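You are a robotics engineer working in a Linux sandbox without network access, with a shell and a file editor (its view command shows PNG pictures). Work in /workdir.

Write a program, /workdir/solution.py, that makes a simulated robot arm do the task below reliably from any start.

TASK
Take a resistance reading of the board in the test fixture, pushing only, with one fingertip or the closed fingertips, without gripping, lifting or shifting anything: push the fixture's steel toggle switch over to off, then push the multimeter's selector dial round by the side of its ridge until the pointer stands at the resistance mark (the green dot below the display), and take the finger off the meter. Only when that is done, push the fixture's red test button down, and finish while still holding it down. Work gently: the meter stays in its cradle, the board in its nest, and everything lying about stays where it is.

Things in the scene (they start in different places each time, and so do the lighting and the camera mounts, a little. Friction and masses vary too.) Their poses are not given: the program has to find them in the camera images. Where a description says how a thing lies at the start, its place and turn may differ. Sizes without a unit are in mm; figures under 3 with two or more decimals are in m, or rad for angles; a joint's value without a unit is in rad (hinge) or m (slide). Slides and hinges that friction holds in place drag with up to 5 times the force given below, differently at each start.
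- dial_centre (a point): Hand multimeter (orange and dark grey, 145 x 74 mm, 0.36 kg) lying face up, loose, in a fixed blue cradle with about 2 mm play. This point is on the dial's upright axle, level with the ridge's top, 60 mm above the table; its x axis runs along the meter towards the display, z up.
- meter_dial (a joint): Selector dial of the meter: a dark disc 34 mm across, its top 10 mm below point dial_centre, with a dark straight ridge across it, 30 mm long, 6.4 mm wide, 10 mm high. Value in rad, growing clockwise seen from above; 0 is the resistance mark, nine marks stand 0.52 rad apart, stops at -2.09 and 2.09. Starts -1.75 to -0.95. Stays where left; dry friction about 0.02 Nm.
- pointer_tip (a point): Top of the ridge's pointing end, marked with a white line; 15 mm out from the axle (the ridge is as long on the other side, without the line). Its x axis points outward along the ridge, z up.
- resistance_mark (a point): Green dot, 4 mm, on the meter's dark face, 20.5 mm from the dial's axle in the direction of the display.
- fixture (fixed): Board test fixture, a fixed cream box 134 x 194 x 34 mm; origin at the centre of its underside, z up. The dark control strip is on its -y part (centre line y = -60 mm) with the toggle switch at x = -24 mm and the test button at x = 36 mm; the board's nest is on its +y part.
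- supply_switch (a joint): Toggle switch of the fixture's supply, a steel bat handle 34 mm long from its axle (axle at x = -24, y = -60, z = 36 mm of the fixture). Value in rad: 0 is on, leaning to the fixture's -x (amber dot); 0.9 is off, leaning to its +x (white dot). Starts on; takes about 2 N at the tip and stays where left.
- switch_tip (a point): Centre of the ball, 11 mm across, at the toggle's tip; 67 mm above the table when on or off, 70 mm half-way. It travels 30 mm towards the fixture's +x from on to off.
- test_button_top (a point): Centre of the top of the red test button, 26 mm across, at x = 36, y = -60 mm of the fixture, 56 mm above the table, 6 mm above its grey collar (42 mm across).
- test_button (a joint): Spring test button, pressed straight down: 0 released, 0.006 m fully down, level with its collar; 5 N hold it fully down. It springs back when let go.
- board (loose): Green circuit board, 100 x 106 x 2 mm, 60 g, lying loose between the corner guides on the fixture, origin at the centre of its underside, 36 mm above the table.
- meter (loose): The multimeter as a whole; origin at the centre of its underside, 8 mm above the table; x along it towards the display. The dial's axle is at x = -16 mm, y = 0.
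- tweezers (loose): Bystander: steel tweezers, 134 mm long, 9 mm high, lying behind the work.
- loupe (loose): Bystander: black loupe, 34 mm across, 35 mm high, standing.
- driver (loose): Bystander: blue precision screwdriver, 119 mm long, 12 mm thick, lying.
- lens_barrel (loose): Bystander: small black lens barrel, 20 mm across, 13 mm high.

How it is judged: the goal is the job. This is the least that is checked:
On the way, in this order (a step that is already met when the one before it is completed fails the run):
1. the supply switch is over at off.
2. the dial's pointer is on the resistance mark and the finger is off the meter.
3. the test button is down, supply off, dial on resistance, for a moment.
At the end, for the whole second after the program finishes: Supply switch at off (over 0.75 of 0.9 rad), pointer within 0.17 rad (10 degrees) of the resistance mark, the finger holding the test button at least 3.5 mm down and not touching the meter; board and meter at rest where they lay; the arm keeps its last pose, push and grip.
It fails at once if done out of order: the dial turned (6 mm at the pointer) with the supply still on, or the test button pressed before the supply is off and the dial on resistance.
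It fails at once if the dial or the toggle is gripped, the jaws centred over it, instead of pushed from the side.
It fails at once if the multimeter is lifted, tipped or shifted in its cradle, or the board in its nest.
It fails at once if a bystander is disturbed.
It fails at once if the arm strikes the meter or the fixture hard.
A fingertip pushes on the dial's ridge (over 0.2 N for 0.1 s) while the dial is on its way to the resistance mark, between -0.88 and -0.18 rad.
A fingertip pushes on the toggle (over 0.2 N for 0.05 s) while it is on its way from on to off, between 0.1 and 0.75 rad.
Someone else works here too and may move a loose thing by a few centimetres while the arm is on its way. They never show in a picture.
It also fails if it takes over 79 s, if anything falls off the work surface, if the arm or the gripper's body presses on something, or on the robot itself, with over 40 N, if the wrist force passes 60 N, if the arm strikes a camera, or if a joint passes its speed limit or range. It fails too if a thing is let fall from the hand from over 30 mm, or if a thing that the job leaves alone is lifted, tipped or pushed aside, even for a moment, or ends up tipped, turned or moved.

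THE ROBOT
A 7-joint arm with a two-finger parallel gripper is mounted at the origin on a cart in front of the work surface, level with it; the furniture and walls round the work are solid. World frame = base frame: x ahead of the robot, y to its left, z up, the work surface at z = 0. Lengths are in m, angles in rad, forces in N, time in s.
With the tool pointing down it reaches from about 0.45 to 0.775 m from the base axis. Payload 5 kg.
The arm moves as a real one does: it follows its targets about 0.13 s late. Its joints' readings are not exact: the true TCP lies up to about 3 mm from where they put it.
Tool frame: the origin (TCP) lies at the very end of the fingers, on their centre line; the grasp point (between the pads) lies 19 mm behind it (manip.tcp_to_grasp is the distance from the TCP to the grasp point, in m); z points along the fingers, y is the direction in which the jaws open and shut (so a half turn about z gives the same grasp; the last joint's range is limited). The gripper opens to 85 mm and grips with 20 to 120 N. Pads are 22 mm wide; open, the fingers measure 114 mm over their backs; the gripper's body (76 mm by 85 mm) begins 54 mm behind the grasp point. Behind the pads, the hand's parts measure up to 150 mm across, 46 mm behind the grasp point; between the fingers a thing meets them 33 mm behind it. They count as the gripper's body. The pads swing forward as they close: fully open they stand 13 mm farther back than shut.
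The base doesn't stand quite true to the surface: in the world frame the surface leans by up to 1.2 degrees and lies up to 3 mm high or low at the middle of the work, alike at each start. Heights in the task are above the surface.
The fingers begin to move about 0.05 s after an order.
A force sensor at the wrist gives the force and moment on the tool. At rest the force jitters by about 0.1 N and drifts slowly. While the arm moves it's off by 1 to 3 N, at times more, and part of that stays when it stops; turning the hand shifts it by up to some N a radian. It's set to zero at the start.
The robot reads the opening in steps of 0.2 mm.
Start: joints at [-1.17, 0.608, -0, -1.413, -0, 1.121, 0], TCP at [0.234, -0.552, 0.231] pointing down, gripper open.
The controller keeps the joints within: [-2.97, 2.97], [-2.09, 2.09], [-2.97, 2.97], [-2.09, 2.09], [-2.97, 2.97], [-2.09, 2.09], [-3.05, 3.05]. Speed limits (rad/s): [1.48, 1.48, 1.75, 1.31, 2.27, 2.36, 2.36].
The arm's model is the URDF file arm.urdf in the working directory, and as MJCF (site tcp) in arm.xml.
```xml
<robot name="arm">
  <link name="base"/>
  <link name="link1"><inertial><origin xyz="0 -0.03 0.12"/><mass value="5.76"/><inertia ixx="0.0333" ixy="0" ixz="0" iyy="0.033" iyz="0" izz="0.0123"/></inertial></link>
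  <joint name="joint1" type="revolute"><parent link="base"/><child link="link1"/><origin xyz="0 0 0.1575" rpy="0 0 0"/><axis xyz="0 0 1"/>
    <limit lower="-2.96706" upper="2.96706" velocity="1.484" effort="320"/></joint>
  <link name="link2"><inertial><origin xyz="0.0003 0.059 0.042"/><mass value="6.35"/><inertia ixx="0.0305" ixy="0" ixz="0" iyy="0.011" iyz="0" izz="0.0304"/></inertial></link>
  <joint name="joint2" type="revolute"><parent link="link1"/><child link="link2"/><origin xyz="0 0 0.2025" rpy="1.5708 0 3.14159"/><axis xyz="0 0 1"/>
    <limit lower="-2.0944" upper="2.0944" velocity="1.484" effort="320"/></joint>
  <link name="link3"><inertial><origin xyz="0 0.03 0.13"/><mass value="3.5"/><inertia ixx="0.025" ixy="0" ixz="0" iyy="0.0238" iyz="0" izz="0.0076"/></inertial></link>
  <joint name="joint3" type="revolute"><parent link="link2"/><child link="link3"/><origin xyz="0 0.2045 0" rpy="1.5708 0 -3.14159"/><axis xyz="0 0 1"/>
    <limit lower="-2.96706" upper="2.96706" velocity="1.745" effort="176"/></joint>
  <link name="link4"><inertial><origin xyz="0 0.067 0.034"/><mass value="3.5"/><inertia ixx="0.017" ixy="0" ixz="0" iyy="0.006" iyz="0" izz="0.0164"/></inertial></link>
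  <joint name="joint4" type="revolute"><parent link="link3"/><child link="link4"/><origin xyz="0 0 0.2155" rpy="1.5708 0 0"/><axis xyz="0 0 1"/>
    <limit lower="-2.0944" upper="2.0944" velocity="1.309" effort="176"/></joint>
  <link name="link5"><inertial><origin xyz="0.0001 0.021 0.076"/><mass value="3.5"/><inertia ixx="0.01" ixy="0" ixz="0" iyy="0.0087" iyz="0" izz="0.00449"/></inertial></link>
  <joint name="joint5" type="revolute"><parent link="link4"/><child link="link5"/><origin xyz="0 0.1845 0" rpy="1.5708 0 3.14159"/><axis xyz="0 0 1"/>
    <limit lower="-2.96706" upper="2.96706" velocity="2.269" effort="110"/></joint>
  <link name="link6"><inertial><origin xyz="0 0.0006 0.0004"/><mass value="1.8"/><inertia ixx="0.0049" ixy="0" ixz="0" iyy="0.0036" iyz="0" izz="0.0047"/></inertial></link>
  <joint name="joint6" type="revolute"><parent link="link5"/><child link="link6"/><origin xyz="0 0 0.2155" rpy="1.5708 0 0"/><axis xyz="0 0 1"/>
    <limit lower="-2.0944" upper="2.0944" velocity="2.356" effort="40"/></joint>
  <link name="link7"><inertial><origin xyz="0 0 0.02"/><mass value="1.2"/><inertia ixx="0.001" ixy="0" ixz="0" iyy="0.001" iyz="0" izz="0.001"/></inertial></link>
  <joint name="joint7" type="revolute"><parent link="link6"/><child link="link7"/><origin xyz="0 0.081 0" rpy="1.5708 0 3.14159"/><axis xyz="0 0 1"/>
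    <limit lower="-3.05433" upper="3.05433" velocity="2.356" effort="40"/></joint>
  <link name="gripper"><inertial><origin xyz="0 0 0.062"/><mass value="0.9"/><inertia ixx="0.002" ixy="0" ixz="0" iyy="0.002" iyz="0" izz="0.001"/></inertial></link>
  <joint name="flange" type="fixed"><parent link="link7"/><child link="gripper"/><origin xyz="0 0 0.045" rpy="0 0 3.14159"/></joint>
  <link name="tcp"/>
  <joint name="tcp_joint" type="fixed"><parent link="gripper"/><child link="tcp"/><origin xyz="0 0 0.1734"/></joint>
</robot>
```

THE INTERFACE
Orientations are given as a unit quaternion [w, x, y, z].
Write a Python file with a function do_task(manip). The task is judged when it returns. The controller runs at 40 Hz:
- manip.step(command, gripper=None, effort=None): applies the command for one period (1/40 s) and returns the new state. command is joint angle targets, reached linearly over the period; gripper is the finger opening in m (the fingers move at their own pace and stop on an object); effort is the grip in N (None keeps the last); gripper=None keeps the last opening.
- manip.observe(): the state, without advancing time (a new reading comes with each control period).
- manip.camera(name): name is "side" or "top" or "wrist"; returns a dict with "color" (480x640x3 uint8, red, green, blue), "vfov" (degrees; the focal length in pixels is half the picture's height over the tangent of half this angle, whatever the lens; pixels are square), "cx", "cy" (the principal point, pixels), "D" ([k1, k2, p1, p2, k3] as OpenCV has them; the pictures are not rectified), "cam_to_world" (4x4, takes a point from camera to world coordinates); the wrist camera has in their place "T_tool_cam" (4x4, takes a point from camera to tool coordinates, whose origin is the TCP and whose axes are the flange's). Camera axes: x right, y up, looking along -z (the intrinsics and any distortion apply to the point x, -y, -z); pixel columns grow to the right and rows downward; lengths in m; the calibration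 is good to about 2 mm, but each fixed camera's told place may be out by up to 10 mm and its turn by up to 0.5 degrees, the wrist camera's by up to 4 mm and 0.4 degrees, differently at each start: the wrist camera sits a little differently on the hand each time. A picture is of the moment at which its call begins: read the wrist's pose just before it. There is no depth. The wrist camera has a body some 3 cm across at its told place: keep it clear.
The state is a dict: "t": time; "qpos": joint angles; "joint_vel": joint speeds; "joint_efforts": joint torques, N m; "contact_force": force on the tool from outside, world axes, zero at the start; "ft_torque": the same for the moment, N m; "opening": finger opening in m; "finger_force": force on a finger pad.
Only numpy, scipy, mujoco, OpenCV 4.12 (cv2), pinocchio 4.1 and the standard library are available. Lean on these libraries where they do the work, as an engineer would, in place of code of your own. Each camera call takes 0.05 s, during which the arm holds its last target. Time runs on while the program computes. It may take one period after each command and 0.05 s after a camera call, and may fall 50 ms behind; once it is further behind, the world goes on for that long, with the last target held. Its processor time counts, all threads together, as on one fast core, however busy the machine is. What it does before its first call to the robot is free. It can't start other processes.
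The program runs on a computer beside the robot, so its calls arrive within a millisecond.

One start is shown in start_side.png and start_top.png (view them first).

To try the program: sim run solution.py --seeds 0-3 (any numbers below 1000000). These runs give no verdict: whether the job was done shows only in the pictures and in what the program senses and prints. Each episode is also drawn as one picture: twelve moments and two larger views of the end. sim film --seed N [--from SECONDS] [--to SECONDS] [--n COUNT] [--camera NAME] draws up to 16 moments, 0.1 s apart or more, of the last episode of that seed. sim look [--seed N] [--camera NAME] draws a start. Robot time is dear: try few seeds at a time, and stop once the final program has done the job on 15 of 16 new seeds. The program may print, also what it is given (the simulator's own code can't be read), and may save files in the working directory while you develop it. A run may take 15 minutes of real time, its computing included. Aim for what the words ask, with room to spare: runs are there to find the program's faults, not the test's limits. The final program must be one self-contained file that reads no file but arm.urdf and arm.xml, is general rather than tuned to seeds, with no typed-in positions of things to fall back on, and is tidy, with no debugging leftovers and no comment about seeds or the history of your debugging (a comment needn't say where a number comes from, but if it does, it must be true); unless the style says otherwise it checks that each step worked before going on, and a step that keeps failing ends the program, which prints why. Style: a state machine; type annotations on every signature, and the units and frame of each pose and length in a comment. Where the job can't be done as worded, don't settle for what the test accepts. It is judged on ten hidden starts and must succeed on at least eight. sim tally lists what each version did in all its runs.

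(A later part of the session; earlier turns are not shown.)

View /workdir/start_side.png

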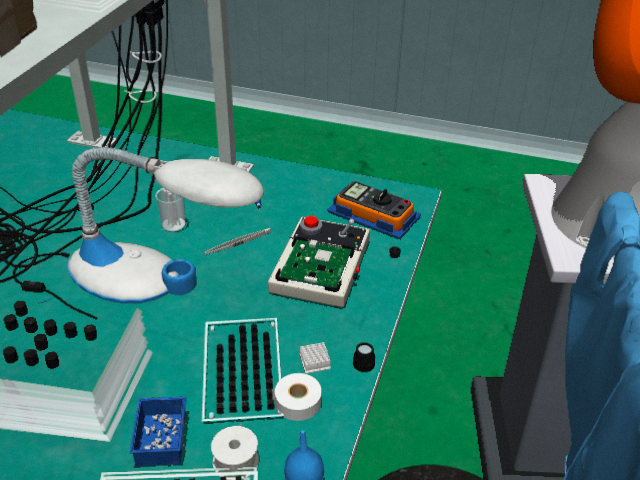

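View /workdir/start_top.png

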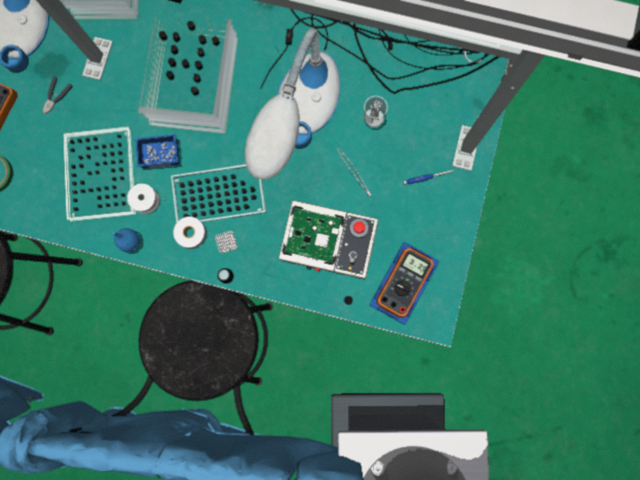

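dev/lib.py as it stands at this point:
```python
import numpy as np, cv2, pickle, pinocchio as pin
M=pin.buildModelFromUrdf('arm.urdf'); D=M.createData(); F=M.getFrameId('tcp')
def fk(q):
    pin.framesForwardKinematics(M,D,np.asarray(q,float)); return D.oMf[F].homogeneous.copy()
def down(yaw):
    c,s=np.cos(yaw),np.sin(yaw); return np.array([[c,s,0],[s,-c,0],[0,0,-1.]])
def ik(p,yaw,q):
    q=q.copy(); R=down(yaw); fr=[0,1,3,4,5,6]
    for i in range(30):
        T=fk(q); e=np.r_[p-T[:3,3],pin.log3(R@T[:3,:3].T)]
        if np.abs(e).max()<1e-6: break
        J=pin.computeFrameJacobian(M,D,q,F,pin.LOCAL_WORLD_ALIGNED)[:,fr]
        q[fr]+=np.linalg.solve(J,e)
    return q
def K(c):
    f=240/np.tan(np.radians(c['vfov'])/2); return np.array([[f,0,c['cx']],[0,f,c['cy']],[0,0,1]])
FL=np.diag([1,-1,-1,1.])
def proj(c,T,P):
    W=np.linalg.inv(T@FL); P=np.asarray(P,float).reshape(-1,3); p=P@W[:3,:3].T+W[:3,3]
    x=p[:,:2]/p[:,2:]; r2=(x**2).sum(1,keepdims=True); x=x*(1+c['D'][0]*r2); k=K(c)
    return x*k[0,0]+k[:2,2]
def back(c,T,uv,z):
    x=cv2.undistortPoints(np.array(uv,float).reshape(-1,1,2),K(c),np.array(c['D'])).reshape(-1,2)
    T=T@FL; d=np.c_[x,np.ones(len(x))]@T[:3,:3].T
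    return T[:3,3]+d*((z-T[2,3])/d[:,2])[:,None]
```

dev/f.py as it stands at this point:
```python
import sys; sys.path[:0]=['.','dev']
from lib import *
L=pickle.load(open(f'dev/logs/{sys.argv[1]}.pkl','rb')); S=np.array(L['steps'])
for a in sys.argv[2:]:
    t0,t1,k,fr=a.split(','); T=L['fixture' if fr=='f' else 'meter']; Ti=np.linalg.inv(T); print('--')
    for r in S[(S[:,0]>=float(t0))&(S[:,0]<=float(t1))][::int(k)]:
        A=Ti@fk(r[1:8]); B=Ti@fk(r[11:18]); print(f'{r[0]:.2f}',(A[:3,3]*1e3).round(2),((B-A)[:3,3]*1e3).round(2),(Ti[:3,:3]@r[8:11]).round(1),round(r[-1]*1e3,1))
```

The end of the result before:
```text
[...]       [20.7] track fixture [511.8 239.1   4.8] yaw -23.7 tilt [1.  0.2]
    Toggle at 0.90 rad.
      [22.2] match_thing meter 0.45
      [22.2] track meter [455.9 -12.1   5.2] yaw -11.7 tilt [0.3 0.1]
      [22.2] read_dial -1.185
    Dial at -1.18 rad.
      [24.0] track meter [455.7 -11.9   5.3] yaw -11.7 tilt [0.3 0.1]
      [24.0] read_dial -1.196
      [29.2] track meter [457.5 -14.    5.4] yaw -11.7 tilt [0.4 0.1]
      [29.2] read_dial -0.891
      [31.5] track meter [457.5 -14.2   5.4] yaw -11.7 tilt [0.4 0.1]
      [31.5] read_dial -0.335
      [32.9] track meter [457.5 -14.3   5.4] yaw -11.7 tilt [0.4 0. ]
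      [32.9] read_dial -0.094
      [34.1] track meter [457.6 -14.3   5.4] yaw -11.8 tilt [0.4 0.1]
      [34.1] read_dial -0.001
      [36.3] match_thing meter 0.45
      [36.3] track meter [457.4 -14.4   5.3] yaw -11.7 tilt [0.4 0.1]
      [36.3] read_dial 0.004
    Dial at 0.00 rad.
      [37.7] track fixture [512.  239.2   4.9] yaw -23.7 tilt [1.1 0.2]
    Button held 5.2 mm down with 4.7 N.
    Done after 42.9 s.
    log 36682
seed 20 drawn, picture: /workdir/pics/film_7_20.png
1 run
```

```bash
cd /workdir; cat > dev/sum.py <<'E'
import sys; sys.path[:0]=['.','dev']
from lib import *
for k in sys.argv[1:]:
    L=pickle.load(open(f'dev/logs/{k}.pkl','rb')); S=np.array(L['steps']); ev=[e for e in L['events'] if e[1]=='state']+[(99,'','')]
    out=k
    for a,b in zip(ev,ev[1:]):
        s=S[(S[:,0]>a[0])&(S[:,0]<=b[0])]
        if a[2] in('push_toggle','push_dial','press_button'):
            out+=f' | {a[2]} Fh {np.hypot(*s[:,8:10].T).max():.1f} Fz {s[:,10].min():.1f}..{s[:,10].max():.1f}'
        if a[2]=='press_button':
            z=np.array([(np.linalg.inv(L['fixture'])@fk(r[1:8]))[2,3] for r in s])*1e3; i=np.argmax(z<61.2); f0=s[i+4:i+12,10].mean()
            c=np.argmax((s[:,10]-f0>.9)&(z<60.5)); out+=f' contact {z[c]:.1f} end {z[-1]:.1f} min {z.min():.1f} Fend {s[-4:,10].mean()-f0:.1f}'
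    m=[e[2][:3,3]*1e3 for e in L['events'] if e[1]=='track' and np.linalg.norm(e[2][:3,3]-L['meter'][:3,3])<.05]
    print(out,'| shift',max(np.linalg.norm((x-m[0])[:2]) for x in m).round(1),'dz',round(max(x[2] for x in m)-m[0][2],1),'q4',S[:,4].min().round(2))
E
python dev/sum.py 54413 63769 36682; python dev/f.py 54413 12.4,18.5,6,f 26,36,8,m;  python dev/f.py 63769 43,47,5,f
```

View /workdir/pics/film_6_29.png

```text
54413 | push_toggle Fh 8.6 Fz -4.5..5.1 | push_dial Fh 8.9 Fz -0.8..2.5 | press_button Fh 3.8 Fz -0.5..11.5 contact 56.6 end 50.7 min 50.6 Fend 5.0 | shift 3.0 dz 0.2 q4 -2.01
63769 | push_toggle Fh 8.9 Fz -2.5..6.1 | push_dial Fh 6.5 Fz -1.1..1.9 | press_button Fh 3.3 Fz -0.8..8.8 contact 57.7 end 51.8 min 51.6 Fend 5.0 | shift 2.8 dz 0.2 q4 -2.01
36682 | push_toggle Fh 9.5 Fz -4.2..4.9 | push_dial Fh 6.5 Fz -1.1..1.9 | press_button Fh 2.9 Fz -1.2..10.1 contact 56.9 end 50.8 min 50.7 Fend 4.7 | shift 2.8 dz 0.2 q4 -2.0
--
12.41 [-60.69 -56.77  54.35] [0.19 0.02 0.18] [0.4 1.3 0.2] 0.0
12.56 [-60.39 -56.75  54.62] [0.42 0.   0.36] [0.6 1.5 0.3] 0.0
12.71 [-59.82 -56.75  55.11] [0.64 0.01 0.53] [0.3 1.6 0.6] 0.0
12.86 [-58.99 -56.74  55.79] [0.85 0.01 0.66] [ 0.2  1.7 -0. ] 0.0
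13.01 [-57.89 -56.73  56.63] [1.06 0.01 0.77] [0.5 1.1 0.2] 0.0
13.16 [-56.54 -56.71  57.59] [1.26 0.01 0.83] [-0.   1.4 -0. ] 0.0
13.31 [-55.16 -56.76  58.55] [1.67 0.08 0.92] [-3.9  2.8 -4.2] -0.0
13.46 [-53.64 -56.79  59.49] [2.14 0.12 1.01] [-4.4  3.1 -4.3] -0.0
13.61 [-51.64 -56.76  60.5 ] [2.31 0.12 0.96] [-4.7  2.9 -4.4] -0.0
13.76 [-49.48 -56.74  61.43] [2.44 0.11 0.88] [-5.1  3.3 -4. ] -0.0
13.91 [-47.2  -56.71  62.25] [2.53 0.11 0.76] [-5.6  3.1 -3.7] -0.0
14.06 [-44.85 -56.68  62.92] [2.58 0.11 0.63] [-5.8  3.4 -2.7] -0.0
14.21 [-42.47 -56.66  63.44] [2.57 0.1  0.49] [-6.   3.4 -1.9] -0.0
14.36 [-40.16 -56.65  63.8 ] [2.53 0.1  0.38] [-6.9  3.  -1.4] -0.0
14.51 [-37.9  -56.64  64.03] [2.39 0.08 0.25] [-6.7  3.3 -0.8] -0.0
14.66 [-35.8  -56.63  64.12] [2.24 0.08 0.13] [-6.7  3.1  0.1] -0.0
14.81 [-33.87 -56.62  64.09] [2.06 0.07 0.04] [-6.5  2.8  0.6] -0.0
14.96 [-32.16 -56.62  63.96] [ 1.85  0.07 -0.02] [-6.8  2.7  1.3] -0.0
15.11 [-30.69 -56.61  63.79] [ 1.63  0.06 -0.05] [-6.5  2.   2. ] -0.0
15.26 [-29.49 -56.6   63.6 ] [ 1.39  0.06 -0.05] [-6.4  2.7  1.6] -0.0
15.41 [-28.56 -56.6   63.42] [ 1.15  0.06 -0.03] [-6.3  2.6  2.2] -0.0
15.56 [-27.93 -56.6   63.28] [0.9  0.05 0.02] [-6.3  2.3  2.3] -0.0
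15.71 [-27.58 -56.6   63.2 ] [0.66 0.05 0.07] [-6.7  2.4  2. ] -0.0
15.86 [-27.49 -56.6   63.18] [0.59 0.05 0.09] [-6.7  2.5  2.2] -0.0
16.01 [-27.43 -56.6   63.16] [0.69 0.05 0.06] [-6.7  2.2  2.4] -0.0
16.16 [-27.23 -56.6   63.1 ] [0.8  0.05 0.02] [-6.6  2.3  2.4] -0.0
16.31 [-26.91 -56.59  63.01] [ 0.87  0.05 -0.01] [-6.6  2.4  2.7] -0.0
16.46 [-26.49 -56.59  62.89] [ 0.9   0.05 -0.03] [-6.5  2.2  2.9] -0.0
16.61 [-26.04 -56.59  62.76] [ 0.89  0.05 -0.03] [-6.5  2.4  3.2] -0.0
16.76 [-25.62 -56.59  62.63] [ 0.82  0.05 -0.01] [-6.5  2.3  3.2] -0.0
16.91 [-25.29 -56.59  62.53] [0.73 0.05 0.02] [-6.4  2.2  3. ] -0.0
17.06 [-25.16 -56.59  62.46] [0.69 0.05 0.06] [-8.   2.2  4.8] -0.0
17.21 [-25.21 -56.54  62.45] [ 0.   -0.    0.06] [-7.2  2.7  4.5] -0.0
17.36 [-25.74 -56.51  62.5 ] [-1.24 -0.04 -0.01] [0.2 1.7 0.2] -0.0
17.51 [-27.33 -56.54  62.49] [-1.41 -0.   -0.02] [ 0.5  1.5 -0.3] 0.0
17.66 [-28.86 -56.54  62.47] [-0.62 -0.   -0.01] [-0.   1.6 -0.3] 0.0
17.81 [-29.46 -56.58  63.36] [-0.09 -0.    4.49] [ 0.2  1.7 -0.4] 0.0
17.96 [-29.64 -56.63  70.67] [-0.08 -0.03 10.19] [ 0.2  1.8 -1.1] 0.0
18.11 [-29.73 -56.66  83.48] [-0.16 -0.08 10.39] [1.  1.8 0.3] 0.0
18.26 [-29.81 -56.69  94.7 ] [-0.15 -0.09  4.56] [0.9 1.9 0.9] 0.0
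18.41 [-29.88 -56.69  98.71] [-0.01  0.19  0.56] [0.6 1.4 0.2] 0.0
--
26.02 [-14.56  24.38  56.54] [ 0.02  0.01 -2.1 ] [0.8 1.1 0.1] 0.0
26.22 [-14.56  24.39  53.96] [ 0.02  0.   -0.41] [ 0.9  1.6 -0.2] 0.0
26.42 [-14.54  24.39  53.58] [ 0.   -0.   -0.02] [ 0.8  1.3 -0.1] 0.0
26.62 [-14.48  24.36  53.56] [ 0.43 -0.1  -0.  ] [ 1.   1.4 -0.1] 0.0
26.82 [-13.42  24.09  53.56] [ 1.05 -0.28  0.  ] [0.8 1.1 0.2] 0.0
27.02 [-11.73  23.64  53.56] [ 0.83 -0.22  0.  ] [0.8 1.5 0. ] 0.0
27.22 [-10.77  23.39  53.56] [0.18 0.   0.  ] [ 1.   1.  -0.1] 0.0
27.42 [-10.39  23.5   53.56] [0.44 0.14 0.  ] [0.7 1.5 0. ] 0.0
27.62 [-9.6  23.82 53.54] [0.9  0.24 0.03] [-0.2  1.5  0.6] 0.0
27.82 [-8.17 24.26 53.54] [1.18 0.26 0.03] [-0.5  1.3  0.3] 0.0
28.02 [-6.5 24.7 53.5] [1.54 0.17 0.08] [-2.9  1.4  1.1] 0.0
28.22 [-4.87 24.96 53.41] [1.99 0.09 0.18] [-6.6  1.3  2. ] 0.0
28.42 [-2.88 25.11 53.4 ] [ 1.91 -0.07  0.19] [-7.2  1.4  2.1] 0.0
28.62 [-1.08 25.16 53.41] [ 1.62 -0.24  0.18] [-6.7  2.9  1.9] 0.0
28.82 [ 0.26 25.08 53.42] [ 1.2  -0.28  0.17] [-5.8  3.5  1.6] 0.0
29.02 [ 0.99 25.   53.44] [ 0.74 -0.24  0.16] [-5.2  3.5  1.5] 0.0
29.22 [ 1.14 24.98 53.44] [ 0.59 -0.22  0.15] [-5.   3.5  1.3] 0.0
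29.47 [ 1.16 24.98 53.45] [ 0.61 -0.22  0.15] [-5.   3.6  1.3] 0.0
29.67 [ 1.34 24.94 53.44] [ 0.93 -0.29  0.15] [-5.   3.5  1.4] 0.0
29.87 [ 2.   24.8  53.43] [ 1.27 -0.38  0.17] [-5.7  3.4  1.9] 0.0
30.07 [ 3.11 24.5  53.42] [ 1.53 -0.5   0.18] [-6.6  3.6  1.9] 0.0
30.27 [ 4.53 24.03 53.42] [ 1.66 -0.62  0.19] [-6.5  3.7  1.6] 0.0
30.47 [ 6.06 23.38 53.41] [ 1.67 -0.71  0.19] [-6.6  3.7  1.6] 0.0
30.67 [ 7.53 22.64 53.41] [ 1.56 -0.75  0.2 ] [-7.1  4.3  1.7] 0.0
30.87 [ 8.81 21.93 53.42] [ 1.32 -0.74  0.19] [-6.7  3.9  1.8] 0.0
31.07 [ 9.75 21.33 53.43] [ 1.02 -0.62  0.18] [-6.   4.6  1.4] 0.0
31.27 [10.29 20.97 53.44] [ 0.71 -0.43  0.16] [-5.6  4.3  1.4] 0.0
31.47 [10.42 20.86 53.45] [ 0.57 -0.32  0.16] [-5.5  3.8  1.1] 0.0
31.72 [10.43 20.85 53.45] [ 0.58 -0.32  0.16] [-5.6  3.7  1. ] 0.0
31.92 [10.61 20.76 53.45] [ 0.93 -0.53  0.16] [-5.5  4.5  0.8] 0.0
32.12 [11.34 20.36 53.45] [ 1.28 -0.81  0.16] [-5.7  4.8  0.9] 0.0
32.32 [12.58 19.6  53.45] [ 1.46 -1.07  0.16] [-6.2  5.7  1.4] 0.0
32.52 [14.05 18.55 53.46] [ 1.43 -1.24  0.15] [-5.6  6.2  1.4] 0.0
32.72 [15.46 17.36 53.47] [ 1.23 -1.25  0.15] [-5.4  6.5  1.7] 0.0
32.92 [16.56 16.27 53.48] [ 0.93 -1.06  0.14] [-4.4  6.5  1.2] 0.0
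33.12 [17.22 15.54 53.49] [ 0.59 -0.71  0.13] [-4.8  6.   0.5] 0.0
33.32 [17.41 15.31 53.5 ] [ 0.41 -0.48  0.12] [-4.3  5.7  0.7] 0.0
33.57 [17.42 15.29 53.5 ] [ 0.4  -0.47  0.12] [-4.5  5.6  0.8] 0.0
33.77 [17.52 15.18 53.5 ] [ 0.62 -0.74  0.12] [-3.9  6.   0.5] 0.0
33.97 [17.98 14.67 53.5 ] [ 0.75 -0.97  0.12] [-3.9  5.9  0.5] 0.0
34.17 [18.55 13.96 53.5 ] [ 0.62 -0.87  0.12] [-4.1  6.5  0.4] 0.0
34.37 [18.84 13.56 53.51] [ 0.39 -0.55  0.11] [-4.1  5.7  0.8] 0.0
34.57 [18.88 13.5  53.51] [ 0.35 -0.49  0.11] [-4.2  5.8  0.9] 0.0
34.82 [18.9  13.64 53.51] [0.39 0.1  0.11] [-4.   4.9  0.7] 0.0
35.02 [19.34 14.68 53.61] [0.14 1.47 0.02] [-0.8 -0.7  0.6] 0.0
35.22 [19.55 16.96 53.63] [0.07 0.94 0.  ] [-0.8 -0.2  0.4] 0.0
35.42 [19.57 17.93 54.31] [0.04 0.05 3.5 ] [-0.7 -0.  -0.3] 0.0
35.62 [19.53 17.96 63.46] [ 0.03 -0.04  9.92] [-0.4 -0.4 -0.3] 0.0
35.82 [19.57 17.89 80.57] [-0.07 -0.03 10.57] [-0.4 -0.3  0. ] 0.0
--
43.01 [ 35.96 -60.    62.04] [ 0.04  0.   -1.01] [ 0.3 -0.6  0.2] 0.0
43.13 [ 35.98 -60.    61.19] [ 0.02 -0.   -0.19] [ 0.3 -0.7  0.4] 0.0
43.26 [ 35.99 -60.    61.03] [ 0.01  0.   -0.03] [ 0.3 -0.7  0.3] 0.0
43.38 [ 36. -60.  61.] [ 0.    0.   -0.04] [ 0.2 -0.6  0.2] 0.0
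43.51 [ 36.01 -60.    60.92] [-0.01 -0.   -0.33] [-0.  -0.6  0.3] 0.0
43.63 [ 36.01 -60.    60.52] [-0.01 -0.   -0.69] [-0.1 -0.6  0.4] 0.0
43.76 [ 36.01 -60.    59.76] [-0.01  0.   -1.01] [ 0.2 -0.6  0.2] 0.0
43.88 [ 36.01 -60.    58.69] [-0.01  0.   -1.23] [ 0.  -0.8  0.3] 0.0
44.01 [ 36.01 -60.    57.44] [-0.01 -0.   -1.36] [-0.4 -0.5  1.7] 0.0
44.13 [ 36.02 -60.    56.13] [-0.02 -0.   -1.38] [-0.9 -0.2  2.5] 0.0
44.26 [ 36.02 -59.99  54.83] [-0.02 -0.01 -1.26] [-1.1 -0.5  3.3] 0.0
44.38 [ 36.02 -59.99  53.7 ] [-0.02 -0.01 -1.03] [-0.7 -0.   4.2] 0.0
44.51 [ 36.03 -59.99  52.84] [-0.03 -0.01 -0.71] [-0.8 -0.5  4.4] 0.0
44.63 [ 36.03 -59.98  52.33] [-0.03 -0.02 -0.33] [-1.  -0.3  4.8] 0.0
44.76 [ 36.03 -59.98  52.16] [-0.03 -0.02 -0.21] [-0.9 -0.5  4.8] 0.0
44.88 [ 36.03 -59.99  52.09] [-0.03 -0.01 -0.24] [-1.1 -0.6  4.8] 0.0
45.01 [ 36.03 -59.98  51.98] [-0.03 -0.02 -0.29] [-1.1 -0.6  4.9] 0.0
45.13 [ 36.03 -59.99  51.82] [-0.03 -0.01 -0.35] [-1.5 -0.5  5. ] 0.0
45.26 [ 36.03 -59.99  51.63] [-0.03 -0.01 -0.42] [-1.8 -0.6  7.5] 0.0
45.38 [ 36.02 -59.98  51.69] [ 0.01 -0.   -0.06] [-2.  -0.5  6. ] 0.0
45.51 [ 36.02 -59.98  51.74] [ 0.02 -0.01 -0.11] [-1.7 -0.6  5.1] 0.0
45.63 [ 36.01 -59.98  51.75] [ 0.02 -0.01 -0.12] [-1.7 -0.8  5. ] 0.0
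45.76 [ 36.01 -59.98  51.76] [ 0.02 -0.01 -0.13] [-1.7 -0.5  5.3] 0.0
```

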